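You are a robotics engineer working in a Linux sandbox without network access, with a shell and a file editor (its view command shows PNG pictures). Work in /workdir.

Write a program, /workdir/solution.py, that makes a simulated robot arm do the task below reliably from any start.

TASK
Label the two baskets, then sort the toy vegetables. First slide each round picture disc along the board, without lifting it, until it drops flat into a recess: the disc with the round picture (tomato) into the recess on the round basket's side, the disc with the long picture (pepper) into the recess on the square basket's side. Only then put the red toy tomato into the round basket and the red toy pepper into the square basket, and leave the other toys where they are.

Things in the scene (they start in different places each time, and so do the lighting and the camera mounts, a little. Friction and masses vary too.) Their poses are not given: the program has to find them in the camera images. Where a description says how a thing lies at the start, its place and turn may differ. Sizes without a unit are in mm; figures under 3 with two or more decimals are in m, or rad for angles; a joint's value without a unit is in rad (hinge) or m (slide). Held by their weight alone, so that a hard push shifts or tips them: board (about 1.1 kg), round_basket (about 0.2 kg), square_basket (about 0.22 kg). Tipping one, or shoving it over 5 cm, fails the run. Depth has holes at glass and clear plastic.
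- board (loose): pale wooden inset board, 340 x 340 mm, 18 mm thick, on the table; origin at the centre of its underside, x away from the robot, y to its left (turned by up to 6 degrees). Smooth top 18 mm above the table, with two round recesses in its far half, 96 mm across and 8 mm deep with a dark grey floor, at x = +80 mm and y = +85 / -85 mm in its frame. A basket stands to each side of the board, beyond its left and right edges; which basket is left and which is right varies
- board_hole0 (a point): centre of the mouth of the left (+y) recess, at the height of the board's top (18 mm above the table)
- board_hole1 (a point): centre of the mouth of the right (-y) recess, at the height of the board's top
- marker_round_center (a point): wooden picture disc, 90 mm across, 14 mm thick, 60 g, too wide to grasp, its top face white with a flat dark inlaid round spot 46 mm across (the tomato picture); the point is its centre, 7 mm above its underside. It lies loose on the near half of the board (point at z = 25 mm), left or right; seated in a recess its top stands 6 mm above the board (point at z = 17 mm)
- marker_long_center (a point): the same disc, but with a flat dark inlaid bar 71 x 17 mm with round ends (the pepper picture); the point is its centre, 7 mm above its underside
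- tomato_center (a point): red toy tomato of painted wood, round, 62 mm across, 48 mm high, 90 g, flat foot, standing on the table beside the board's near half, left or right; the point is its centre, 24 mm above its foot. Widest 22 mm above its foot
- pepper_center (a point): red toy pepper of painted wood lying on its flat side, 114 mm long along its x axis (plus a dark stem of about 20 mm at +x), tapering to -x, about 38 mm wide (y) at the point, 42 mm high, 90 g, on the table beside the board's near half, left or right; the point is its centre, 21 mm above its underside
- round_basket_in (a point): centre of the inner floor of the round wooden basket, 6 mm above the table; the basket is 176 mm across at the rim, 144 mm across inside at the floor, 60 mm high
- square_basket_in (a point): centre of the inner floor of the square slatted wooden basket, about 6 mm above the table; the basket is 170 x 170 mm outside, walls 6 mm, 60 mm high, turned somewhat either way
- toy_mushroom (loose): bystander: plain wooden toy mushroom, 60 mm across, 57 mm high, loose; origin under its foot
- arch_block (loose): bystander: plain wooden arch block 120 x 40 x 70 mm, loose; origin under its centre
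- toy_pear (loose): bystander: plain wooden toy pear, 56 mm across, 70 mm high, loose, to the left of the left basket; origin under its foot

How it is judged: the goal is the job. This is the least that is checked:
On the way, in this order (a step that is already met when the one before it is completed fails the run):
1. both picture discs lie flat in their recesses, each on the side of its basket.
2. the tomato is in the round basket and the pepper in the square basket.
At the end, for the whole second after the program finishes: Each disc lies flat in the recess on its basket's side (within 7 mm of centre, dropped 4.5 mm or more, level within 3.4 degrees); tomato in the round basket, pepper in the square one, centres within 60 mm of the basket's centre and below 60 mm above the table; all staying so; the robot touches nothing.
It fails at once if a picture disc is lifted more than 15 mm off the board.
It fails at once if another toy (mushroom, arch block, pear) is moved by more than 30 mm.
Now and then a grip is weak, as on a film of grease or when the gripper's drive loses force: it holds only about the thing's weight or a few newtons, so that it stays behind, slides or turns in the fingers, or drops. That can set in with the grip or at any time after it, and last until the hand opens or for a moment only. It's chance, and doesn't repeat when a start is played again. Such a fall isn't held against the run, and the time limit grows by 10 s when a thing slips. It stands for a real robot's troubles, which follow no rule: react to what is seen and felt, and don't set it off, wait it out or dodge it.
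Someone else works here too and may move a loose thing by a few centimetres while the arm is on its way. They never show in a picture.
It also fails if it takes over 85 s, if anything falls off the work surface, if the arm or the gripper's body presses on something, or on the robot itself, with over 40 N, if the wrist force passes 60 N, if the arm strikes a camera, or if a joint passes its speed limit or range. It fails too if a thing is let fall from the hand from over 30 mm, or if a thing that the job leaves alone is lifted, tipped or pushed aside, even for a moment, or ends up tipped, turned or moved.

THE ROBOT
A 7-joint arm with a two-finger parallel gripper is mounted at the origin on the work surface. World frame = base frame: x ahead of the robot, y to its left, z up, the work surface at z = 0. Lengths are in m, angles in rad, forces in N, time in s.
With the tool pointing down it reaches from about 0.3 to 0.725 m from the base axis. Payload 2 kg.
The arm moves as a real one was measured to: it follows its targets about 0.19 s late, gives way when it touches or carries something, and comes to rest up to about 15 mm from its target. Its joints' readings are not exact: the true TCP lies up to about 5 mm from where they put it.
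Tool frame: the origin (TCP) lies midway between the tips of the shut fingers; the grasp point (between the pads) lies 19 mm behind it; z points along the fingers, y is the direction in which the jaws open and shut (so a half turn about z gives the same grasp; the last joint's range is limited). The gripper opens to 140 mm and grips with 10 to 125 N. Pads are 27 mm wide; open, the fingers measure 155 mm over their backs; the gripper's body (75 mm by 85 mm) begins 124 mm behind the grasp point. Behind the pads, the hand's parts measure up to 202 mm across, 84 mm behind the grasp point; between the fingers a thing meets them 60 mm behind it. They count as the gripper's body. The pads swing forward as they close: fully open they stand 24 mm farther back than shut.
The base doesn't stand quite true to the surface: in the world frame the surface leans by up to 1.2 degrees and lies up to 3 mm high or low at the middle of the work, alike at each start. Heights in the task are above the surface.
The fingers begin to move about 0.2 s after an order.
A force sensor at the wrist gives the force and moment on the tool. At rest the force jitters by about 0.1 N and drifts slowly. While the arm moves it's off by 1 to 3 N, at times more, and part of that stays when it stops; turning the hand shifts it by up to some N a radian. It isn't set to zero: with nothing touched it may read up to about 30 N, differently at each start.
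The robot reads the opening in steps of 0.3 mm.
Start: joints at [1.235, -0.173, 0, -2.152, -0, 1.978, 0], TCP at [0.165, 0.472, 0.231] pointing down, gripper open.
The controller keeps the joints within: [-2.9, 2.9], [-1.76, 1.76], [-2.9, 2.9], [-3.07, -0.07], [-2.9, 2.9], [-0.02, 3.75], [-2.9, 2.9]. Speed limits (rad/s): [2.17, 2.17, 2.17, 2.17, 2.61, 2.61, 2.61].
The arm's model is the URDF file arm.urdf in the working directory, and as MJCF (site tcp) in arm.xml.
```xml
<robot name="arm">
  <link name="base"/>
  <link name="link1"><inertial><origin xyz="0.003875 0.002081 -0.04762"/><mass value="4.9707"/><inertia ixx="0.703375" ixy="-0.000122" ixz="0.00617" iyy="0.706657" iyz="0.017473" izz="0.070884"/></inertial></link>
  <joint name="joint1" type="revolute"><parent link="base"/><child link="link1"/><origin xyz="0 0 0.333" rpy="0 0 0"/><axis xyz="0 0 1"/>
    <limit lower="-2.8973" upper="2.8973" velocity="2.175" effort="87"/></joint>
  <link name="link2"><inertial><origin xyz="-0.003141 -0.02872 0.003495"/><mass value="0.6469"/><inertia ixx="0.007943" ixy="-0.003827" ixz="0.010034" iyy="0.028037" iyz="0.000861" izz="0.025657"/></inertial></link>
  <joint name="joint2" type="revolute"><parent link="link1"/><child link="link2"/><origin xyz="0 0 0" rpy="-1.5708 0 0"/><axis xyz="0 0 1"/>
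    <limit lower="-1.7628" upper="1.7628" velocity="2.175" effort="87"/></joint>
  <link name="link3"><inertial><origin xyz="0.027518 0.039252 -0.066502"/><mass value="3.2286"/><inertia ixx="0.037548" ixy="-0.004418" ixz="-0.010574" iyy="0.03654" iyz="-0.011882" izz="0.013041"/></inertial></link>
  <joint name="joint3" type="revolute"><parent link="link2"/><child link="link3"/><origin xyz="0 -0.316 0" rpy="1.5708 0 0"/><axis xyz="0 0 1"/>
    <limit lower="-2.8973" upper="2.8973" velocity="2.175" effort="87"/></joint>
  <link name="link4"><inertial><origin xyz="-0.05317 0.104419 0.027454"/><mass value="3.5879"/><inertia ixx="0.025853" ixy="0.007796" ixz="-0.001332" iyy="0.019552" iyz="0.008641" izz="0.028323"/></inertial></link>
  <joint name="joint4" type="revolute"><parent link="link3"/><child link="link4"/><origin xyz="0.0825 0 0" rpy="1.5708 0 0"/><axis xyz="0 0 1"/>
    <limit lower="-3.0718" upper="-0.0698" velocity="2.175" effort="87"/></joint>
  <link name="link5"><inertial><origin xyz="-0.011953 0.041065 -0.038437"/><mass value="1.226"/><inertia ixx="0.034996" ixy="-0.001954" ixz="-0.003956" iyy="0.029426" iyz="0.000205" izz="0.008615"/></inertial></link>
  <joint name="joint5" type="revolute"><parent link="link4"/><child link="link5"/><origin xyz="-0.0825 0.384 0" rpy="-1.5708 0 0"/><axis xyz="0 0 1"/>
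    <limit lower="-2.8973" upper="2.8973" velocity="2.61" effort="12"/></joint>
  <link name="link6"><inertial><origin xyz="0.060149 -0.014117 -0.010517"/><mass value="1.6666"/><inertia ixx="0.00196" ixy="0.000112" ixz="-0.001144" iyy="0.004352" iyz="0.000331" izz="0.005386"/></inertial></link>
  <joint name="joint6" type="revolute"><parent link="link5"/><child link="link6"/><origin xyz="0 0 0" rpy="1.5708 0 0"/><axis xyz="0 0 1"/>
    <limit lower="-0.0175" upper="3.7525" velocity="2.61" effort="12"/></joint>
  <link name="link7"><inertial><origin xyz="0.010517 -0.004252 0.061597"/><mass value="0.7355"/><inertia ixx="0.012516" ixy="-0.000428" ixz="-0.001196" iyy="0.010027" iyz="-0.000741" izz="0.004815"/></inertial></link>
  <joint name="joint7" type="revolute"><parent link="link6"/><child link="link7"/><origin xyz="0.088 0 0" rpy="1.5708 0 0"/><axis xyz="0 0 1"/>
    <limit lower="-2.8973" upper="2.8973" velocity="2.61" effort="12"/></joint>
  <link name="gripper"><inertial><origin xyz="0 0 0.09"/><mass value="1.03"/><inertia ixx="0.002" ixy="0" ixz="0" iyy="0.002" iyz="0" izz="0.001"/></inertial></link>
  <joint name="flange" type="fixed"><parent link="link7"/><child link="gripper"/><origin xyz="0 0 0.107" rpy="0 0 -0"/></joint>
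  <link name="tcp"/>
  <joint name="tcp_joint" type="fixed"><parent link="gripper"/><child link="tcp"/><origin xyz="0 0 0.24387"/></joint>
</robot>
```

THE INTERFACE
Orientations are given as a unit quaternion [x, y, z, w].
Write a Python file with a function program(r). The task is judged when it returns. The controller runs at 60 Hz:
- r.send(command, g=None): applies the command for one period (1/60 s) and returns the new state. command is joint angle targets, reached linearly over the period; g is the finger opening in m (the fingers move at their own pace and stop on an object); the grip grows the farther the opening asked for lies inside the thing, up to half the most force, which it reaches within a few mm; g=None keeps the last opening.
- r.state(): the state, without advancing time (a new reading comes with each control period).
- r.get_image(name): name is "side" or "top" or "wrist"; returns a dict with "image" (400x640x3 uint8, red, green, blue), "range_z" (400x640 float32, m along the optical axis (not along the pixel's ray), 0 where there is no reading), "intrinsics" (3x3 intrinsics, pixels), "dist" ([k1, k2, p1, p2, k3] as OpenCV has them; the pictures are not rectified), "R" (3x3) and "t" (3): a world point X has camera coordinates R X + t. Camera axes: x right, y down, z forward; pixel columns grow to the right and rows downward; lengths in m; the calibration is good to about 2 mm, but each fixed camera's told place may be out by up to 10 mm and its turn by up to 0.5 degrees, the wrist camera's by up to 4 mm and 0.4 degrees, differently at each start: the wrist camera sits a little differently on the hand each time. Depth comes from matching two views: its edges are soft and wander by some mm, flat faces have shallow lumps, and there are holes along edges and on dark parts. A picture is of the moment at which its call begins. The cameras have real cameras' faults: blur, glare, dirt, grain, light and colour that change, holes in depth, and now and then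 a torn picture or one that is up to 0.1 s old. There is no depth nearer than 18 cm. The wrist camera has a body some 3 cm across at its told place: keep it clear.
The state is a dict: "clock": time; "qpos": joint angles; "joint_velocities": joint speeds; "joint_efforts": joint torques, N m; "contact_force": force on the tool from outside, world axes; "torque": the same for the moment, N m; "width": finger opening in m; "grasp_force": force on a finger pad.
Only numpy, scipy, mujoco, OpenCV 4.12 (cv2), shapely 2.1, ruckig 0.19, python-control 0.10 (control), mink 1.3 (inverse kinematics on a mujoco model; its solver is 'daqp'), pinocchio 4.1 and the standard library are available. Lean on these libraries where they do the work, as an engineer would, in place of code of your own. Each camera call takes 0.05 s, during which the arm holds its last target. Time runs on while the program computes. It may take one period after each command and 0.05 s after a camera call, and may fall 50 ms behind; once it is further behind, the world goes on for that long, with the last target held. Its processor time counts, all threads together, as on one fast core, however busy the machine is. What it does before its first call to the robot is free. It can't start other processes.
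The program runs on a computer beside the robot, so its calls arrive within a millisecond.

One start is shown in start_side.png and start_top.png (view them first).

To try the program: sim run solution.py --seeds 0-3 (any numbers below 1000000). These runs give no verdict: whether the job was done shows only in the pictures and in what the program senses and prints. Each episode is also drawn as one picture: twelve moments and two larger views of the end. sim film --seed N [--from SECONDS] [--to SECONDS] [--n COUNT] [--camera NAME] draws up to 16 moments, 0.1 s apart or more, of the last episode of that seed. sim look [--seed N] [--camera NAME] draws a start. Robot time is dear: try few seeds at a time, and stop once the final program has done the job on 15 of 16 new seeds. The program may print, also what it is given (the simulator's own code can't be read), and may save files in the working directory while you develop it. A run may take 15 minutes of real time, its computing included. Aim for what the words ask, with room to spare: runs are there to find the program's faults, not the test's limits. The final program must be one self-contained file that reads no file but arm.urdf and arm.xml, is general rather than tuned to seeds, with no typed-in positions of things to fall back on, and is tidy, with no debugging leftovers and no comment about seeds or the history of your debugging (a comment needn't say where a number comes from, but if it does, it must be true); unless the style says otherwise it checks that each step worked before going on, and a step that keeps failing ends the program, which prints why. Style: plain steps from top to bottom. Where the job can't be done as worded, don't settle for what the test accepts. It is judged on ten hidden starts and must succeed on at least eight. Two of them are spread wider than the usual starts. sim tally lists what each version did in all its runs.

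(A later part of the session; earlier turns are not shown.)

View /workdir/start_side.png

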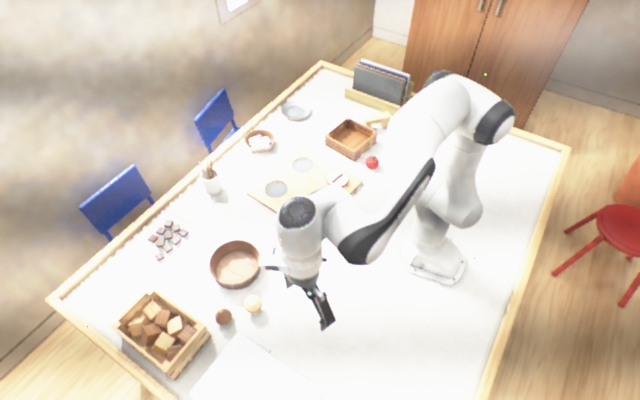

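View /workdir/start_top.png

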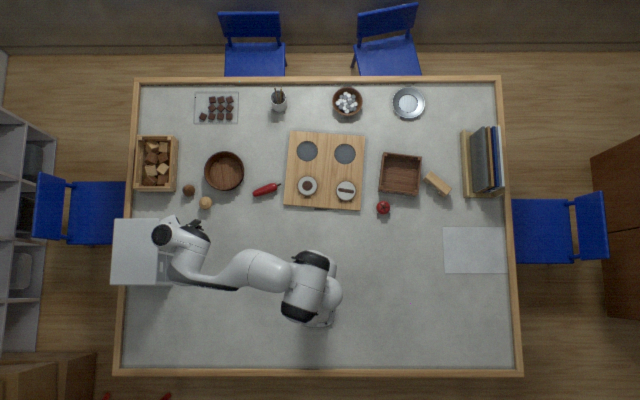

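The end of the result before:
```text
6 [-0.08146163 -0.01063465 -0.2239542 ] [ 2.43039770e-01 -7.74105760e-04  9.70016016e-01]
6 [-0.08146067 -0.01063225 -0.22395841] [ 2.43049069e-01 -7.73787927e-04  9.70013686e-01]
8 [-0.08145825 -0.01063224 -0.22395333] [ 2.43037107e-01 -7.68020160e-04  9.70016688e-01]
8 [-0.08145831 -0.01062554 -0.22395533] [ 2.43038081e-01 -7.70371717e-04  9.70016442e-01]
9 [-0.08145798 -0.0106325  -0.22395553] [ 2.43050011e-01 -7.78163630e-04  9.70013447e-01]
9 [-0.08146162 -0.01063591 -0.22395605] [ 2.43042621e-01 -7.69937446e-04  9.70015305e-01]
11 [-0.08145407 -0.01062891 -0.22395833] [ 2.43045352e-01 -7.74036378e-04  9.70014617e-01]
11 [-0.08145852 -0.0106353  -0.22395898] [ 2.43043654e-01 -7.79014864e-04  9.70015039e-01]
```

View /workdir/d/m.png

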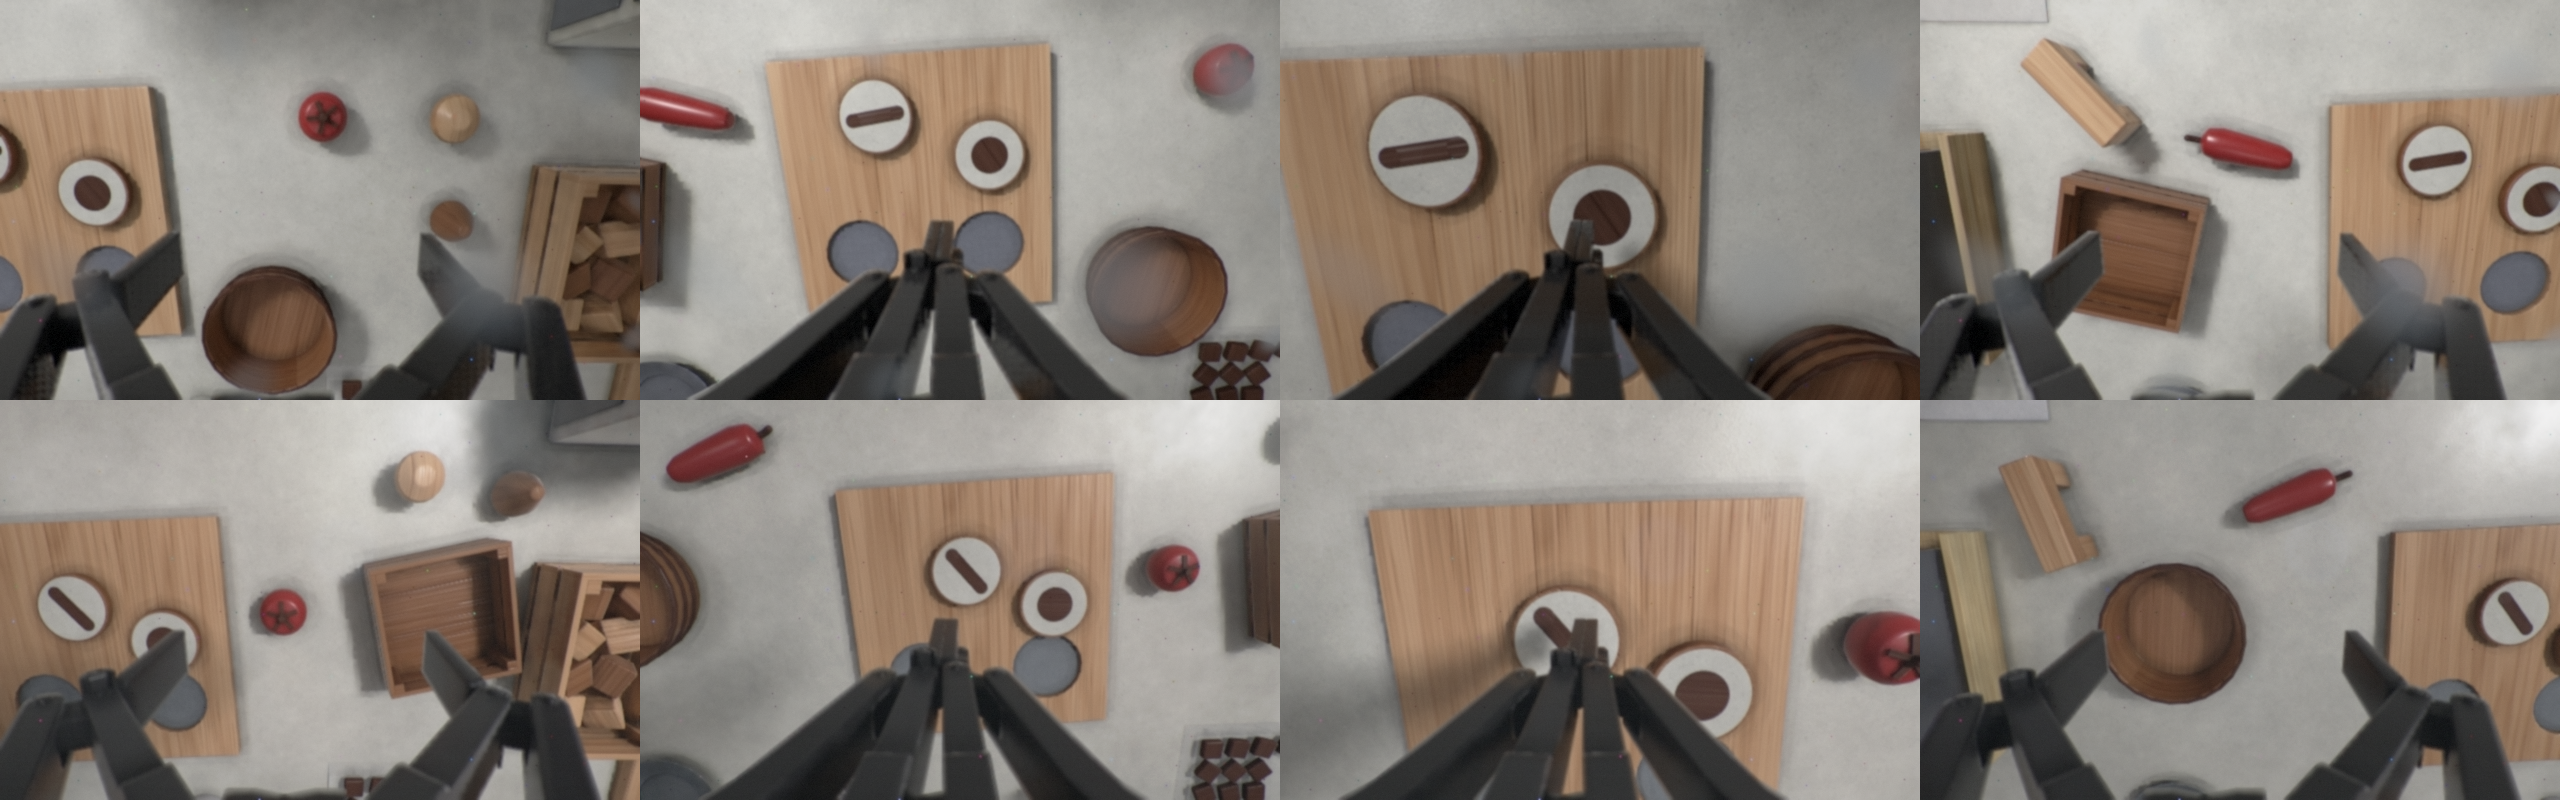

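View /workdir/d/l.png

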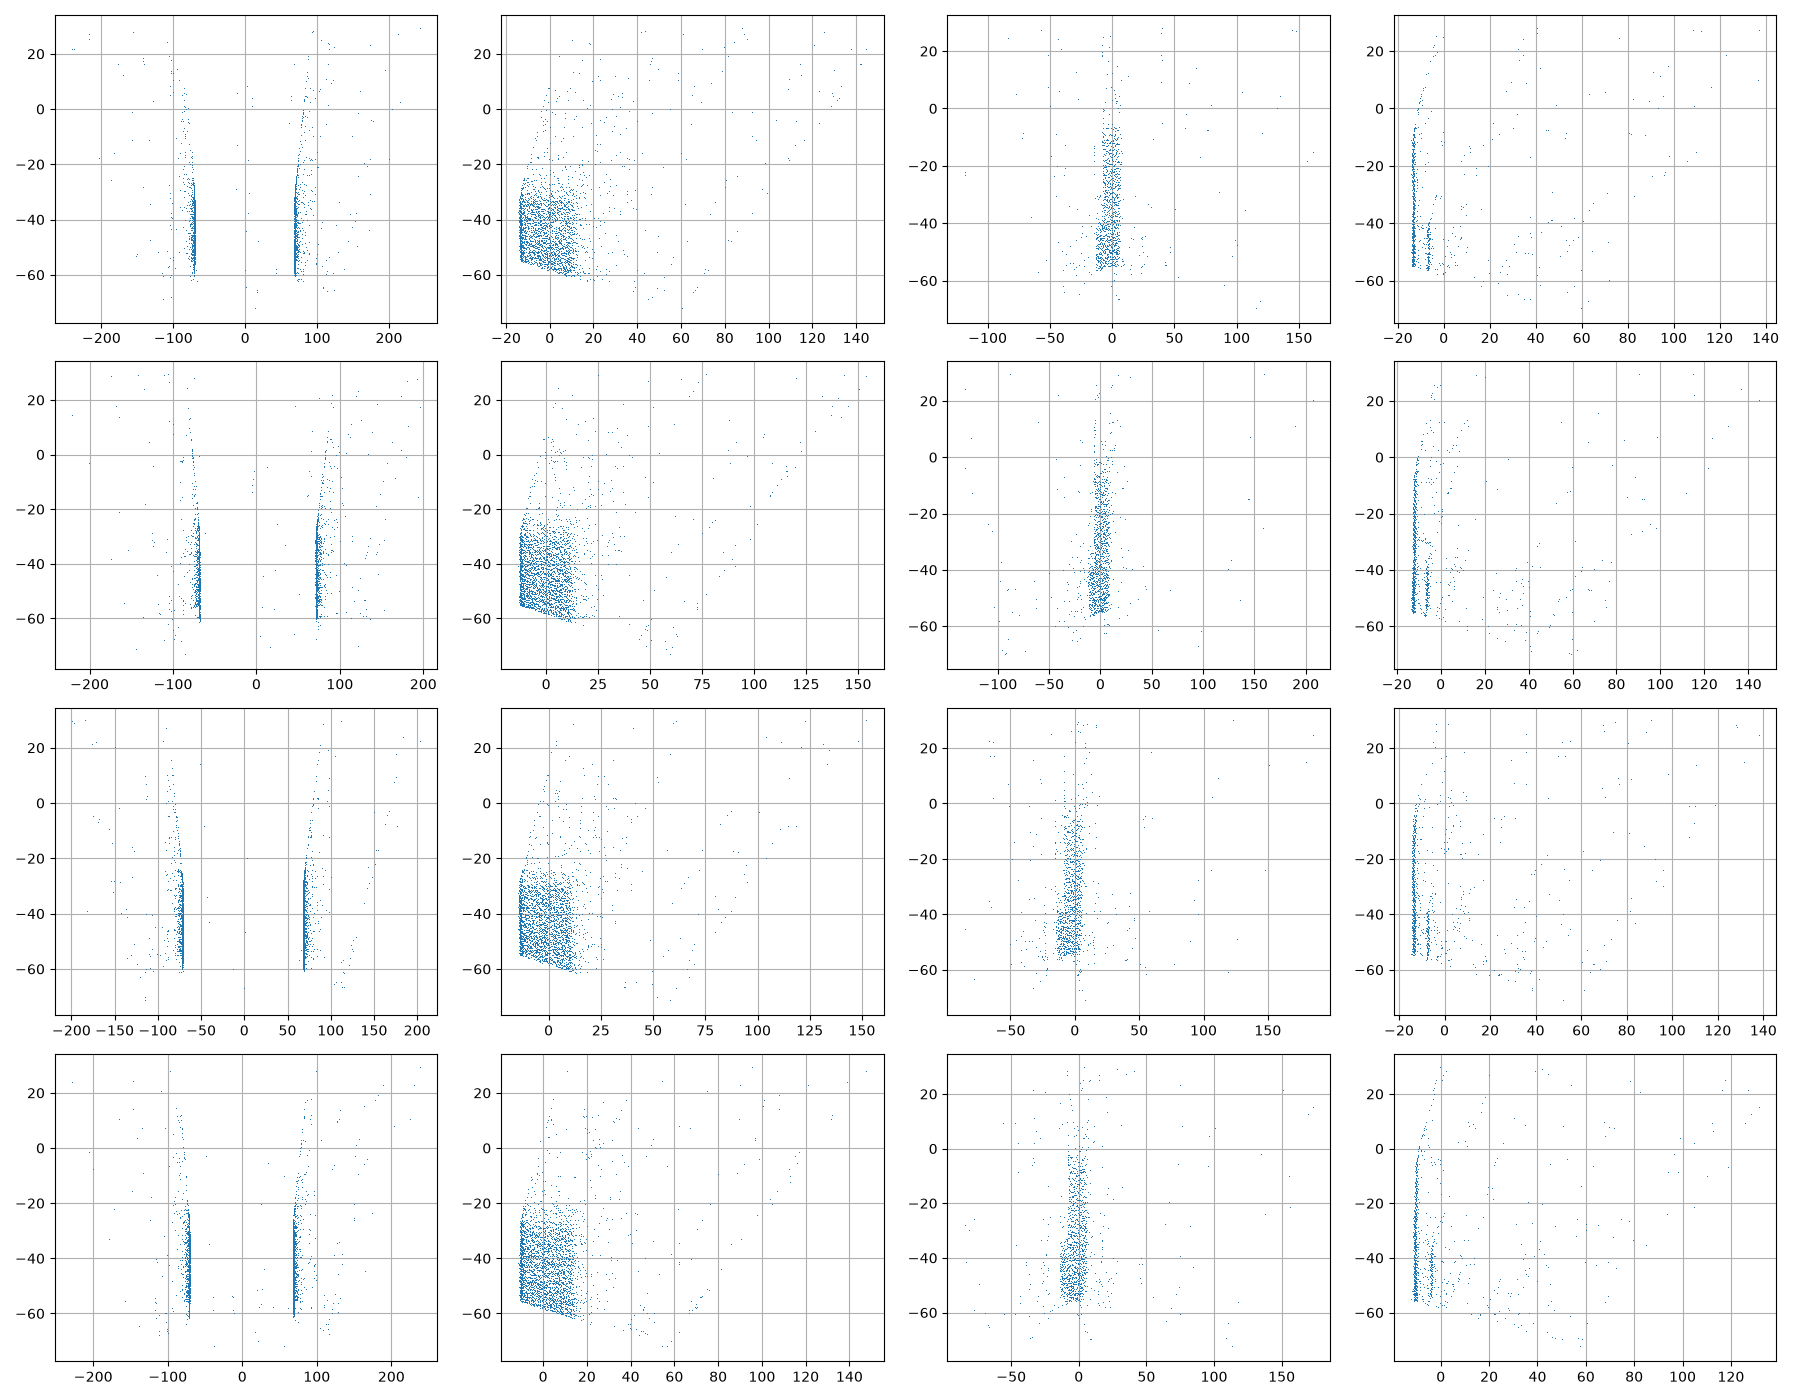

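```bash
cd /workdir; cat > solution.py <<'E'
"""Slide two picture discs into their recesses, then sort the toy tomato and pepper.

Everything is found with the wrist camera, in maps of height above the table.
A disc is slid by pressing the shut fingertips on it and dragging it along the board.
Poses of the hand are (x, y, height above the table, yaw), with the tool pointing down.
"""
import itertools
from collections import deque, namedtuple

import cv2
import mink
import mujoco
import numpy as np
import ruckig
import shapely
from scipy.sparse.csgraph import dijkstra
from scipy.spatial.transform import Rotation

cv2.setNumThreads(1)

# The things
BOARD_HALF, BOARD_TOP = 0.170, 0.018
RECESS = {"left": np.array([0.080, 0.085]), "right": np.array([0.080, -0.085])}
RECESS_RADIUS, RECESS_DEPTH = 0.048, 0.008
DISC_RADIUS, DISC_TOP = 0.045, 0.032
BASKET_FLOOR = 0.006
BASKET_OF = {"tomato": "round", "pepper": "square"}
TOY_HEIGHT = {"tomato": 0.048, "pepper": 0.042}

# The robot
DT = 1 / 60
LAG_TICKS = 12
JOINT_SPEED = 0.65 * np.array([2.17] * 4 + [2.61] * 3)
OPEN, SHUT = 0.140, 0.0
PAD_HALF_WIDTH = 0.0135
# Slices of the hand: (height above the fingertips, half size along tool x, reach beyond a pad's face)
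HAND = [(0.0, 0.0135, 0.008), (0.030, 0.0135, 0.016), (0.055, 0.020, 0.030), (0.085, 0.040, 0.055)]

# The way of working
FAST, MEDIUM, SLIDE, CREEP = 0.50, 0.20, 0.11, 0.035  # m/s
SURVEY_POSES = [(0.42, 0.36, 0.30, 0.0), (0.44, 0.0, 0.30, 0.0), (0.42, -0.36, 0.30, 0.0)]
BOARD_VIEW_HEIGHT, CARRY_HEIGHT, HOVER_HEIGHT = 0.17, 0.135, 0.095
TIP_HEIGHT = 0.010  # fingertips above a toy's underside when it is gripped
PRESS_FORCE = 6.5
TRIES = 4

# The height map
CELL = 0.002
MAP_ORIGIN = np.array([0.10, -0.80])
MAP_SHAPE = (400, 800)

Found = namedtuple("Found", "xy yaw score")
Toy = namedtuple("Toy", "xy yaw top outline")


class Failure(Exception):
    """A step that cannot be completed."""


def turn(yaw):
    c, s = np.cos(yaw), np.sin(yaw)
    return np.array([[c, -s], [s, c]])


def azimuth(xy):
    return np.arctan2(xy[1], xy[0])


def distance(a, b):
    return np.linalg.norm(np.subtract(a, b))


def ring(radius, count):
    angles = np.linspace(0, 2 * np.pi, count, endpoint=False)
    return radius * np.column_stack([np.cos(angles), np.sin(angles)])


def cell_of(xy):
    return np.round((xy - MAP_ORIGIN) / CELL).astype(int)


def place_of(cell):
    return MAP_ORIGIN + CELL * np.asarray(cell)


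# ---------------------------------------------------------------- moving

class Arm:
    """Straight-line moves, with an outer loop that takes out the arm's sag and friction."""

    def __init__(self, robot):
        self.model = mujoco.MjModel.from_xml_path("arm.xml")
        self.data = mujoco.MjData(self.model)
        self.ik = mink.Configuration(self.model)
        self.tcp_task = mink.FrameTask("tcp", "site", position_cost=1.0, orientation_cost=0.5)
        self.elbow_task = mink.PostureTask(self.model, cost=[0, 0, 0.05, 0, 0, 0, 0])
        self.elbow_task.set_target(np.zeros(7))
        self.limits = [mink.ConfigurationLimit(self.model, min_distance_from_limits=0.08)]
        self.planner = ruckig.Ruckig(4)

        self.robot = robot
        self.read(robot.state())
        self.ik.update(self.state["qpos"])
        self.table = np.zeros(3)  # z = table . (x, y, 1)
        self.goal = np.r_[self.position, azimuth(self.rotation[:, 0])]  # world x, y, z, yaw
        self.past_goals = deque([self.goal] * LAG_TICKS, maxlen=LAG_TICKS)
        self.trim = np.zeros(6)
        self.opening = OPEN
        self.force_zero = self.state["contact_force"]
        self.force = np.zeros(3)
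        self.pressing = False
        self.pace = 1.0

    def read(self, state):
        self.state = state
        self.data.qpos[:] = state["qpos"]
        mujoco.mj_kinematics(self.model, self.data)
        mujoco.mj_comPos(self.model, self.data)
        self.position = self.data.site("tcp").xpos.copy()
        self.rotation = self.data.site("tcp").xmat.reshape(3, 3).copy()
        jacobian = np.zeros((3, 7))
        mujoco.mj_jacSite(self.model, self.data, jacobian, None, self.data.site("tcp").id)
        self.speed = np.linalg.norm(jacobian @ state["joint_velocities"])

    @property
    def xy(self):
        return self.position[:2]

    @property
    def height(self):
        return self.position[2] - self.table @ np.r_[self.xy, 1]

    @property
    def yaw(self):
        return self.goal[3]

    @staticmethod
    def pointing_down(yaw):
        return Rotation.from_euler("xz", [np.pi, yaw])

    def tick(self):
        """One control period."""
        due = self.past_goals[0]
        twist = self.pointing_down(due[3]) * Rotation.from_matrix(self.rotation).inv()
        error = np.r_[np.clip(due[:3] - self.position, -0.007, 0.007), np.clip(twist.as_rotvec(), -0.02, 0.02)]
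        if self.pressing:
            error[2] = np.clip(0.001 * (self.force[2] - PRESS_FORCE), -0.007, 0.007)
        bound = np.array([0.025] * 3 + [0.08] * 3)
        self.trim = np.clip(self.trim + 2.5 * DT * error, -bound, bound)
        self.past_goals.append(self.goal)

        rotation = Rotation.from_rotvec(self.trim[3:]) * self.pointing_down(self.yaw)
        self.tcp_task.set_target(mink.SE3.from_rotation_and_translation(
            mink.SO3.from_matrix(rotation.as_matrix()), self.goal[:3] + self.trim[:3]))
        velocity = mink.solve_ik(self.ik, [self.tcp_task, self.elbow_task], DT, "daqp",
                                 damping=1e-4, limits=self.limits)
        load = np.max(np.abs(velocity) / JOINT_SPEED)
        self.pace = min(1.0, self.pace * (0.9 / max(load, 1e-6)) ** 0.3)
        self.ik.integrate_inplace(velocity / max(load, 1.0), DT)
        self.read(self.robot.send(self.ik.q, self.opening))
        self.force += 0.3 * (self.state["contact_force"] - self.force_zero - self.force)

    def move(self, xy, height, yaw=None, speed=FAST, until=None):
        """Send the hand along a straight line. Returns True if `until()` cut the move short."""
        request, path = ruckig.InputParameter(4), ruckig.Trajectory(4)
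        request.current_position = self.goal
        request.target_position = [*xy, height + self.table @ np.r_[xy, 1], self.yaw if yaw is None else yaw]
        request.max_velocity = [speed] * 3 + [1.5]
        request.max_acceleration = [min(1.4, 6 * speed)] * 3 + [4.0]
        request.max_jerk = [8.0] * 3 + [25.0]
        request.synchronization = ruckig.Synchronization.Phase
        self.planner.calculate(request, path)
        time = 0.0
        while time < path.duration:
            time += DT * self.pace
            self.goal = np.array(path.at_time(min(time, path.duration))[0])
            if self.wait(DT, until):
                return True
        return False

    def rise(self, height, speed=FAST, until=None):
        return self.move(self.goal[:2], height, speed=speed, until=until)

    def wait(self, seconds, until=None):
        for _ in range(round(seconds / DT)):
            self.tick()
            if until and until():
                return True
        return False

    def settle(self, tolerance=0.010, timeout=1.2):
        """Wait until the hand is at rest near its goal."""
        axes = slice(0, 2 if self.pressing else 3)
        self.wait(LAG_TICKS * DT)
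        self.wait(timeout, lambda: self.speed < 0.010 and distance(self.position[axes], self.goal[axes]) < tolerance)

    def halt(self):
        """Make the present position the goal."""
        self.goal = np.r_[self.position, self.yaw]
        self.past_goals.extend([self.goal] * LAG_TICKS)

    def zero_force(self):
        self.force_zero = self.force_zero + self.force
        self.force = np.zeros(3)

    def set_fingers(self, opening):
        """Open or shut the fingers and wait until they have stopped."""
        self.opening = opening
        self.wait(0.3)
        for _ in range(20):
            before = self.state["width"]
            self.wait(0.05)
            if abs(self.state["width"] - before) < 0.0005:
                break


# ---------------------------------------------------------------- seeing

class Camera:
    """The wrist camera. `world` keeps the latest height seen at each place."""

    def __init__(self, arm):
        self.arm = arm
        self.rays = None
        self.mount_error = np.zeros(3)
        self.world = np.full(MAP_SHAPE, np.nan, np.float32)

    def shoot(self):
        """A picture, its points in the world, and the same points in the tool frame."""
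        shot = dict(self.arm.robot.get_image("wrist"))
        if self.rays is None:
            pixels = np.dstack(np.mgrid[:400, :640][::-1]).astype(np.float32)
            flat = cv2.undistortPoints(pixels.reshape(-1, 1, 2), shot["intrinsics"], np.asarray(shot["dist"]))
            self.rays = np.dstack([flat.reshape(400, 640, 2), np.ones((400, 640), np.float32)])
        shot["t"] = shot["t"] + shot["R"] @ self.arm.rotation @ self.mount_error
        points = cv2.transform(self.rays * shot["range_z"][..., None], np.c_[shot["R"].T, -shot["R"].T @ shot["t"]])
        in_tool = cv2.transform(points, np.c_[self.arm.rotation.T, -self.arm.rotation.T @ self.arm.position])
        return shot, points, in_tool

    def calibrate(self):
        """Measure how the camera sits on the hand from where it sees the open pads."""
        for _ in range(TRIES):
            shot, _, in_tool = self.shoot()
            x, y, z = in_tool[shot["range_z"] > 0].T
            pad = (np.abs(x) < 0.022) & (np.abs(np.abs(y) - OPEN / 2) < 0.012) & (np.abs(z + 0.044) < 0.010)
            pads = [pad & (y > 0), pad & (y < 0)]
            if min(p.sum() for p in pads) > 80:
                self.mount_error[0] = np.percentile(x[pad], 8) + PAD_HALF_WIDTH
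                self.mount_error[1] = np.mean([np.median(y[p]) for p in pads])
                return
        raise Failure("the wrist camera does not see the finger pads")

    def look(self):
        shot, points, in_tool = self.shoot()
        x, y, z = in_tool.transpose(2, 0, 1)
        blank = shot["range_z"] == 0
        fingers = (np.abs(x) < 0.02) & (np.abs(np.abs(y) - self.arm.state["width"] / 2 - 0.006) < 0.010) & (z < -0.008)
        carried = (np.abs(x) < 0.10) & (np.abs(y) < 0.10) & (z < 0.03) & (points[..., 2] > 0.085)
        hand = cv2.morphologyEx((blank | fingers | carried).astype(np.uint8), cv2.MORPH_OPEN, np.ones((5, 5)))
        clear = cv2.dilate(hand, np.ones((11, 11))) == 0
        valid = clear & ~blank
        self.arm.table = fit_table(points[::6, ::6][valid[::6, ::6]], self.arm.table)
        view = View(shot, points[valid], shot["image"][valid], clear, self.arm.table)
        np.copyto(self.world, view.height, where=np.isfinite(view.height))
        return view


def fit_table(points, table):
    """Refine the table's plane, using the top of the board as well once the plane is close."""
    basis = np.c_[points[:, :2], np.ones(len(points))]
    for band in (0.012, 0.008, 0.005, 0.003, 0.002, 0.002):
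        height = points[:, 2] - basis @ table
        level = np.where(height > 0.012, BOARD_TOP, 0.0)
        near = np.abs(height - level) < (np.where(level > 0, min(band, 0.005), band))
        if near.sum() > 300:
            table = np.linalg.lstsq(basis[near], (points[:, 2] - level)[near], rcond=None)[0]
    return table


class View:
    """One picture as maps seen from straight above: `height` (NaN where unseen) and `red`."""

    def __init__(self, shot, points, colours, clear, table):
        self.shot, self.clear, self.table = shot, clear, table
        heights = (points[:, 2] - points[:, :2] @ table[:2] - table[2]).astype(np.float32)
        i, j = cell_of(points[:, :2]).T
        inside = (i >= 0) & (i < MAP_SHAPE[0]) & (j >= 0) & (j < MAP_SHAPE[1])
        index = (i * MAP_SHAPE[1] + j)[inside]
        heights, colours = heights[inside], colours[inside]

        top = np.full(MAP_SHAPE, -1.0, np.float32)
        np.maximum.at(top.ravel(), index, heights)
        top = np.where(top > -1, top, cv2.morphologyEx(top, cv2.MORPH_CLOSE, np.ones((3, 3))))
        self.height = np.where(top > -1, top, np.nan).astype(np.float32)

        # The table is grey: balance the colours on it, then tell red paint from brown wood by hue.
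        grey = colours[np.abs(heights) < 0.004][::20]
        white = np.median(grey, axis=0) if len(grey) > 50 else np.ones(3)
        raised = heights > 0.012
        r, g, b = (colours[raised] * (white.mean() / white)).T
        red = (r - g > 0.14 * r + 4) & (np.abs(g - b) < 0.27 * (r - g))
        self.red = np.zeros(MAP_SHAPE, bool)
        self.red.ravel()[index[raised][red]] = True

    def colour_at(self, xy, height):
        """Colours at places on a level plane; NaN where the hand hides them."""
        flat = xy.reshape(-1, 2)
        points = np.c_[flat, flat @ self.table[:2] + self.table[2] + height]
        shot = self.shot
        pixels = cv2.projectPoints(points, cv2.Rodrigues(shot["R"])[0], shot["t"], shot["intrinsics"],
                                   np.asarray(shot["dist"]))[0].astype(np.float32)
        colours = cv2.remap(shot["image"], pixels, None, cv2.INTER_LINEAR).astype(float)
        colours[cv2.remap(self.clear.astype(np.uint8), pixels, None, cv2.INTER_NEAREST) == 0] = np.nan
        return colours.reshape(*xy.shape[:-1], 3)


def evidence(height, low, high):
    """+1 where the height lies between low and high, -1 where it does not, 0 where unseen."""
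    return np.where(np.isnan(height), 0, np.where((height > low) & (height < high), 1, -1)).astype(np.float32)


def match(signs, shape, size, near, reach, yaws=(0.0,)):
    """Best pose of a shape within `reach` of `near`, scored up to 1 for a shape seen whole.

    shape(x, y) gives two masks in its own frame: where signs should be +1, and where -1.
    """
    half, span = round(size / CELL), round(reach / CELL)
    margin, centre = half + span, cell_of(np.asarray(near))
    window = cv2.warpAffine(signs, np.float32([[1, 0, margin - centre[1]], [0, 1, margin - centre[0]]]),
                            (2 * margin + 1,) * 2, flags=cv2.INTER_NEAREST)
    grid = CELL * np.mgrid[-half:half + 1, -half:half + 1].astype(np.float32)
    scores = []
    for yaw in yaws:
        c, s = float(np.cos(yaw)), float(np.sin(yaw))
        plus, minus = shape(c * grid[0] + s * grid[1], c * grid[1] - s * grid[0])
        template = (plus / (2 * plus.sum()) - minus / (2 * minus.sum())).astype(np.float32)
        scores.append(cv2.matchTemplate(window, template, cv2.TM_CCORR))
    scores = np.array(scores)
    peak = np.argwhere(scores > scores.max() - 0.02)
    peak = peak[np.abs(peak - np.unravel_index(scores.argmax(), scores.shape)).max(axis=1) <= 3]
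    k, i, j = np.average(peak, axis=0, weights=scores[tuple(peak.T)] - scores.max() + 0.02)
    return Found(place_of(centre + [i - span, j - span]), np.interp(k, range(len(yaws)), yaws), scores.max())


def board_shape(x, y):
    edge = np.maximum(np.abs(x), np.abs(y)) - BOARD_HALF
    mouth = RECESS_RADIUS - np.hypot(x - RECESS["left"][0], np.abs(y) - RECESS["left"][1])
    outside = np.maximum(edge, mouth)
    return (outside < 0) & (outside > -0.012), (outside > 0) & (outside < 0.012)


def disc_shape(x, y):
    outside = np.hypot(x, y) - DISC_RADIUS
    return (outside < 0) & (outside > -0.020), (outside > 0) & (outside < 0.010)


def round_shape(x, y):
    outside = np.hypot(x, y) - 0.085
    return np.abs(outside) < 0.004, (np.abs(outside) > 0.007) & (outside > -0.030) & (outside < 0.014)


def square_shape(x, y):
    outside = np.maximum(np.abs(x), np.abs(y)) - 0.082
    return np.abs(outside) < 0.004, (np.abs(outside) > 0.007) & (outside > -0.030) & (outside < 0.014)


def find_board(height, near, reach):
    signs = evidence(height, BOARD_TOP - 0.005, BOARD_TOP + 0.004) * ~(height > DISC_TOP - 0.005)
    rough = match(signs, board_shape, 0.22, near, reach, np.radians(np.arange(-15, 16, 3)))
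    return match(signs, board_shape, 0.22, rough.xy, 0.012, rough.yaw + np.radians(np.arange(-2.25, 2.5, 0.75)))


def find_basket(height, kind, near, reach):
    signs = evidence(height, 0.046, 0.068)
    if kind == "round":
        return match(signs, round_shape, 0.10, near, reach)
    return match(signs, square_shape, 0.136, near, reach, np.radians(np.arange(-48, 49, 4)))


def find_disc(view, near, reach, taken=None):
    """A disc, found by its height and then centred on the edge of its white face."""
    signs = evidence(view.height, BOARD_TOP + 0.003, DISC_TOP + 0.006)
    if taken is not None:
        cv2.circle(signs, cell_of(taken)[::-1].tolist(), round(DISC_RADIUS / CELL), -1, cv2.FILLED)
    disc = match(signs, disc_shape, 0.056, near, reach)
    top = disc_face(view, disc.xy)[0]
    if np.isnan(top):
        return disc._replace(score=0.0)
    normals, radii = ring(1.0, 90), DISC_RADIUS + np.linspace(-0.006, 0.006, 25)
    blue = view.colour_at(disc.xy + normals[:, None] * radii[:, None], top)[..., 2]
    seen = np.isfinite(blue).all(axis=1)
    if seen.sum() < 25:
        return disc
    normals, excess = normals[seen], radii[2:-2][np.argmax(blue[seen, :-4] - blue[seen, 4:], axis=1)] - DISC_RADIUS
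    shift = np.zeros(2)
    for _ in range(8):
        weight = 1 / np.hypot(1, (excess - normals @ shift) / 0.0005)
        shift = np.linalg.lstsq(normals * weight[:, None], excess * weight, rcond=None)[0]
    return disc._replace(xy=disc.xy + shift)


def disc_face(view, xy):
    """Height and tilt of the top of the disc at xy."""
    offsets = np.vstack([ring(radius, 40) for radius in (0.026, 0.030, 0.034, 0.038)])
    heights = view.height[tuple(cell_of(xy + offsets).T)]
    seen = np.isfinite(heights)
    if seen.sum() < 40:
        return np.nan, np.nan
    plane = np.linalg.lstsq(np.c_[offsets[seen], np.ones(seen.sum())], heights[seen], rcond=None)[0]
    return plane[2], np.hypot(*plane[:2])


def spot_cover(view, xy):
    """How much of a ring round the disc's centre is dark: all of it for the spot, a third for the bar."""
    top = disc_face(view, xy)[0]
    dark, between, white = (view.colour_at(xy + ring(radius, 48), top)[:, 2] for radius in (0.004, 0.017, 0.039))
    return (np.nanmedian(white) - np.nanmean(between)) / max(np.nanmedian(white) - np.nanmedian(dark), 1.0)


def find_discs(view, board):
    """Both discs' places by toy name, or None if they are not clearly seen."""
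    first = find_disc(view, board.xy, BOARD_HALF)
    second = find_disc(view, board.xy, BOARD_HALF, taken=first.xy)
    if min(first.score, second.score) < 0.55:
        return None
    covers = [spot_cover(view, disc.xy) for disc in (first, second)]
    if not abs(covers[0] - covers[1]) > 0.3:
        return None
    spot, bar = (first, second) if covers[0] > covers[1] else (second, first)
    return {"tomato": spot.xy, "pepper": bar.xy}


def find_toys(height, red):
    """The red toys in the maps, by name. Yaw is the direction of a toy's length."""
    mask = cv2.morphologyEx(red.astype(np.uint8), cv2.MORPH_CLOSE, np.ones((3, 3)))
    mask = cv2.morphologyEx(mask, cv2.MORPH_OPEN, np.ones((2, 2)))
    count, labels, stats, _ = cv2.connectedComponentsWithStats(cv2.dilate(mask, np.ones((3, 3))))
    toys = {}
    for label in sorted(range(1, count), key=lambda n: -stats[n, cv2.CC_STAT_AREA])[:4]:
        hull = cv2.convexHull(cv2.findNonZero(mask * (labels == label)))
        region = cv2.dilate(cv2.fillConvexPoly(np.zeros_like(mask), hull, 1), np.ones((3, 3))) > 0
        if np.isfinite(height[region]).sum() < 300:
            continue
        top = np.nanpercentile(height[region], 85)
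        cells = np.argwhere(region & (height > top - 0.020))
        places = place_of(cells)
        axes = np.linalg.eigh(np.cov(places.T))[1]
        width, length = np.ptp(places @ axes, axis=0)
        if 0.040 < width and length < 0.075:
            name = "tomato"
        elif 0.025 < width < 0.056 and 0.090 < length < 0.140:
            name = "pepper"
        else:
            continue
        if top > 0.030:
            outline = shapely.MultiPoint(places).convex_hull
            toys.setdefault(name, Toy(np.array(outline.centroid.coords[0]), azimuth(axes[:, 1]), top, outline))
    return toys
E
cat > t1.py <<'E'
import solution as S, pickle, numpy as np, time, cv2
np.set_printoptions(precision=4,suppress=True)
class R:
    def state(s): return s.s
    def get_image(s,n): return s.o
rows=[]
for seed in (6,8,9,11):
    sh,L=pickle.load(open(f'd/a{seed}.pk','rb')); r=R(); r.s=sh[0]['s']; r.o=sh[0]['wrist']
    arm=S.Arm(r); cam=S.Camera(arm); cam.calibrate(); print('---',seed,cam.mount_error)
    vs=[]
    for x in sh[1:]:
        r.o=x['wrist']; arm.read(x['s'])
        if x['s']['width']>.13: cam.calibrate()
        t=time.time(); v=cam.look(); vs.append(v); t1=time.time()
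        b=S.find_board(v.height,(.52,0),.2); t2=time.time();d=S.find_discs(v,b); t3=time.time(); toys=S.find_toys(v.height,v.red)
        print(cam.mount_error,arm.table,b,d,np.diff([t,t1,t2,t3,time.time()]))
        if d: print('   ',[(S.disc_face(v,p),S.spot_cover(v,p), S.find_disc(v,p,.02).score, S.match(S.evidence(v.height,.021,.038),S.disc_shape,.056,p,.02).xy-p) for p in d.values()])
        print('   ',{k:(t.xy,round(t.yaw,2),round(t.top,4),round(t.outline.area*1e6)) for k,t in toys.items()})
    H=cam.world; red=np.any([v.red for v in vs],0)
    for y in (.38,-.38):
        for k in('round','square'):
            t=time.time();print(y,k,S.find_basket(H,k,(.52,y),.22),time.time()-t)
    c=cv2.applyColorMap(np.clip(np.nan_to_num((H+.01)/.1)*255,0,255).astype(np.uint8),cv2.COLORMAP_TURBO);c[np.isnan(H)]=0;c[red]=(255,0,255);rows.append(c[::-1,::-1])
cv2.imwrite('d/m.png',np.vstack([np.hstack(rows[:2]),np.hstack(rows[2:])]))
E
python t1.py | sed 's/np.float..//g;s/array//g'
```

View /workdir/d/m.png

```text
--- 6 [ 0.     -0.0009  0.    ]
[-0.0001  0.      0.    ] [ 0.0199 -0.0203 -0.0027] Found(xy=([ 0.5362, -0.0305]), yaw=(-0.037932559774003026), score=(0.26542062)) None [0.0276 0.0609 0.007  0.004 ]
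    {'tomato': (([0.4481, 0.2848]), (-2.97), (0.0488), 2286)}
[-0.0001  0.      0.    ] [ 0.0149 -0.0222 -0.0034] Found(xy=([ 0.5364, -0.0328]), yaw=(-0.03552883673697405), score=(0.6053664)) {'tomato': ([0.4544, 0.0532]), 'pepper': ([ 0.528 , -0.0648])} [0.0219 0.0581 0.006  0.005 ]
    [(((0.03267410797998307), (0.002591770627795788)), (0.9680500658761528), (0.82217443), ([-0.0013, -0.0023])), (((0.03257549070985986), (0.004886721361731315)), (0.1617231638418079), (0.80833334), ([-0.0025,  0.0014]))]
    {'tomato': (([0.4499, 0.2783]), (2.0), (0.0488), 2708)}
[-0.0001  0.      0.    ] [ 0.0157 -0.0202 -0.0039] Found(xy=([ 0.5357, -0.0308]), yaw=(-0.03209291455866663), score=(0.42223808)) None [0.0243 0.0583 0.0048 0.0037]
    {'tomato': (([0.4491, 0.2746]), (-2.99), (0.0491), 2202)}
[ 0.0001 -0.0009  0.    ] [ 0.0097 -0.0213 -0.0037] Found(xy=([ 0.536 , -0.0351]), yaw=(-0.036215188542505015), score=(0.4484555)) {'tomato': ([0.4508, 0.0512]), 'pepper': ([ 0.5263, -0.0622])} [0.0221 0.0597 0.0055 0.0039]
    [(((0.03271112384084538), (0.0052918513407615025)), (0.9931175595238095), (0.6126215), ([ 0.0012, -0.0053])), (((0.0327090249629691), (0.002090352533454315)), (0.2799603174603174), (0.6923077), ([-0.0002,  0.0004]))]
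    {'pepper': (([ 0.3897, -0.3589]), (2.89), (0.04), 3894)}
0.38 round Found(xy=([0.578 , 0.4245]), yaw=(0.0), score=(0.3907298)) 0.0019376277923583984
0.38 square Found(xy=([0.5772, 0.4251]), yaw=(-0.6341053889521355), score=(0.19412537)) 0.029733896255493164
-0.38 round Found(xy=([ 0.5636, -0.3572]), yaw=(0.0), score=(0.36379576)) 0.002353668212890625
-0.38 square Found(xy=([ 0.5628, -0.3569]), yaw=(-0.03587854728352607), score=(0.81382775)) 0.030585527420043945
--- 8 [0.0011 0.0015 0.    ]
[ 0. -0.  0.] [ 0.0189 -0.0148 -0.0078] Found(xy=([ 0.5235, -0.0345]), yaw=(0.03848553353724183), score=(0.29569316)) None [0.0243 0.0605 0.0046 0.007 ]
    {'tomato': (([0.3809, 0.3399]), (1.01), (0.0487), 2638)}
[ 0. -0.  0.] [ 0.0144 -0.0167 -0.007 ] Found(xy=([ 0.5251, -0.036 ]), yaw=(0.042621758667340554), score=(0.6186037)) {'tomato': ([0.4814, 0.0547]), 'pepper': ([ 0.4292, -0.0876])} [0.0196 0.0602 0.0059 0.0064]
    [(((0.032843901647720455), (0.0010874879252613073)), (0.9612516212710766), (0.7807692), ([-0.0021, -0.0016])), (((0.03288874699501318), (0.0042904467550347125)), (0.25019113149847105), (0.8384615), ([-0.0001,  0.0023]))]
    {'pepper': (([ 0.4167, -0.3139]), (1.33), (0.0402), 3628), 'tomato': (([0.3807, 0.3316]), (2.8), (0.0497), 1944)}
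[ 0. -0.  0.] [ 0.0151 -0.015  -0.007 ] Found(xy=([ 0.5243, -0.0341]), yaw=(0.04397623050524746), score=(0.39875394)) {'tomato': ([0.4816, 0.0543]), 'pepper': ([ 0.4296, -0.0866])} [0.021  0.0601 0.0055 0.005 ]
    [(((0.03303713840110418), (0.003059939570281124)), (1.0013774104683195), (0.6432357), ([-0.005 ,  0.0005])), (((0.03313937725033608), (0.003290817150330269)), (0.293630017452007), (0.6897436), ([0.0001, 0.0006]))]
    {'tomato': (([0.4778, 0.0582]), (-2.46), (0.034), 1630)}
[0.0011 0.0015 0.    ] [ 0.0089 -0.0158 -0.0052] Found(xy=([ 0.526 , -0.0352]), yaw=(0.04324895261008538), score=(0.46364132)) {'tomato': ([0.479 , 0.0569]), 'pepper': ([ 0.4299, -0.0797])} [0.0195 0.0566 0.0052 0.0047]
    [(((0.03286503497258958), (0.004029078562195453)), (0.9017737617135209), (0.6133898), ([ 0.0004, -0.0053])), (((0.032735141902230654), (0.002837591672947219)), (0.23138297872340424), (0.69358975), ([-0.    ,  0.0005]))]
    {'pepper': (([ 0.4158, -0.3201]), (1.34), (0.0396), 4178)}
0.38 round Found(xy=([0.664 , 0.2732]), yaw=(0.0), score=(0.7138603)) 0.002009153366088867
0.38 square Found(xy=([0.6632, 0.2731]), yaw=(0.1525164719805411), score=(0.27671844)) 0.028878450393676758
-0.38 round Found(xy=([ 0.5435, -0.4669]), yaw=(0.0), score=(0.337591)) 0.002232789993286133
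-0.38 square Found(xy=([ 0.544 , -0.4668]), yaw=(-0.20943951023931956), score=(0.6480695)) 0.028700828552246094
--- 9 [-0.0002 -0.0015  0.    ]
[-0.  0.  0.] [ 0.0134 -0.0171 -0.004 ] Found(xy=([0.559, 0.046]), yaw=(0.0437565483355958), score=(0.43767843)) None [0.019  0.0563 0.0041 0.0048]
    {'tomato': (([0.5007, 0.2916]), (-2.44), (0.0482), 2702)}
[-0.  0.  0.] [ 0.0089 -0.0186 -0.0036] Found(xy=([0.5592, 0.0451]), yaw=(0.04220469374992211), score=(0.5351289)) {'tomato': ([0.5433, 0.1396]), 'pepper': ([0.501 , 0.0258])} [0.0188 0.0562 0.0052 0.0073]
    [(((0.032588889345061), (0.006383726544554483)), (0.9827380952380952), (0.79615384), ([ 0.0002, -0.0019])), (((0.03268106349278239), (0.012402928017135443)), (0.26337920489296646), (0.8230769), ([-0.002 , -0.0013]))]
    {'pepper': (([ 0.3528, -0.2566]), (1.95), (0.0401), 4088), 'tomato': (([0.5009, 0.2893]), (1.34), (0.0489), 2732)}
[-0.  0.  0.] [ 0.0094 -0.0171 -0.0038] Found(xy=([0.5592, 0.0478]), yaw=(0.05169004873235618), score=(0.3679936)) None [0.0202 0.0563 0.0042 0.0048]
    {'tomato': (([0.5009, 0.2857]), (-3.0), (0.0494), 2262)}
[-0.0001 -0.0015  0.    ] [ 0.0034 -0.0178 -0.0029] Found(xy=([0.5599, 0.0433]), yaw=(0.05106228210683613), score=(0.27574214)) None [0.0185 0.0561 0.0036 0.0051]
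    {'pepper': (([ 0.3525, -0.2609]), (1.93), (0.0397), 4182)}
0.38 round Found(xy=([0.5306, 0.5015]), yaw=(0.0), score=(0.26373342)) 0.0020606517791748047
0.38 square Found(xy=([0.5059, 0.496 ]), yaw=(0.20943951023931956), score=(0.6681757)) 0.02962946891784668
-0.38 round Found(xy=([ 0.5177, -0.408 ]), yaw=(0.0), score=(0.84026635)) 0.002180814743041992
-0.38 square Found(xy=([ 0.5168, -0.4078]), yaw=(-0.6174739906334418), score=(0.32455105)) 0.029643535614013672
--- 11 [ 0.0033 -0.0014  0.    ]
[0.     0.0001 0.    ] [ 0.0187 -0.0124 -0.0098] Found(xy=([ 0.5722, -0.1091]), yaw=(-0.11903622663773578), score=(0.18851236)) None [0.0218 0.0575 0.0037 0.004 ]
    {'tomato': (([0.4677, 0.3038]), (2.47), (0.0487), 2678)}
[0.     0.0001 0.    ] [ 0.0144 -0.0144 -0.0082] Found(xy=([ 0.5746, -0.1109]), yaw=(-0.10249143579174011), score=(0.55029345)) {'tomato': ([0.4875, 0.0065]), 'pepper': ([ 0.4913, -0.1811])} [0.0186 0.0573 0.0052 0.0044]
    [(((0.03280915642390025), (0.010043209231240236)), (0.9870550161812298), (0.8153846), ([-0.0028,  0.0013])), (((0.032750846433918894), (0.009105897327355117)), (0.284919028340081), (0.76282054), ([-0.0003,  0.001 ]))]
    {'tomato': (([0.4696, 0.3026]), (1.04), (0.0487), 2750)}
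[0.     0.0001 0.    ] [ 0.0148 -0.0125 -0.0087] Found(xy=([ 0.5747, -0.107 ]), yaw=(-0.09591553451785897), score=(0.24099383)) {'tomato': ([0.4871, 0.0091]), 'pepper': ([ 0.4904, -0.1796])} [0.019  0.0567 0.0052 0.0031]
    [(((0.032954446792026706), (0.005661951003131337)), (1.009647495361781), (0.61018), ([-0.0048, -0.002 ])), (((0.032993295968188396), (0.0036059586739917355)), (0.3087737127371274), (0.64424926), ([-0.    ,  0.0055]))]
    {}
[ 0.0033 -0.0014  0.    ] [ 0.0089 -0.0135 -0.0057] Found(xy=([ 0.572 , -0.1109]), yaw=(-0.10949938775275155), score=(0.571858)) {'tomato': ([0.4822, 0.0087]), 'pepper': ([ 0.4895, -0.1773])} [0.019  0.056  0.0054 0.0038]
    [(((0.03284338978119192), (0.01262759251681645)), (0.9676945668135096), (0.66410255), ([0.0006, 0.0005])), (((0.03250169562873379), (0.006090380068453289)), (0.27554869684499306), (0.67587477), ([-0.0032, -0.0016]))]
    {'pepper': (([ 0.4186, -0.3766]), (-3.03), (0.0398), 4000)}
0.38 round Found(xy=([0.5881, 0.403 ]), yaw=(0.0), score=(0.30578467)) 0.0020062923431396484
0.38 square Found(xy=([0.5893, 0.4019]), yaw=(0.3490658503988659), score=(0.6462599)) 0.028706789016723633
-0.38 round Found(xy=([ 0.574 , -0.4171]), yaw=(0.0), score=(0.7417575)) 0.00209808349609375
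-0.38 square Found(xy=([ 0.5744, -0.4174]), yaw=(0.5948511602605646), score=(0.30351728)) 0.02848529815673828
```

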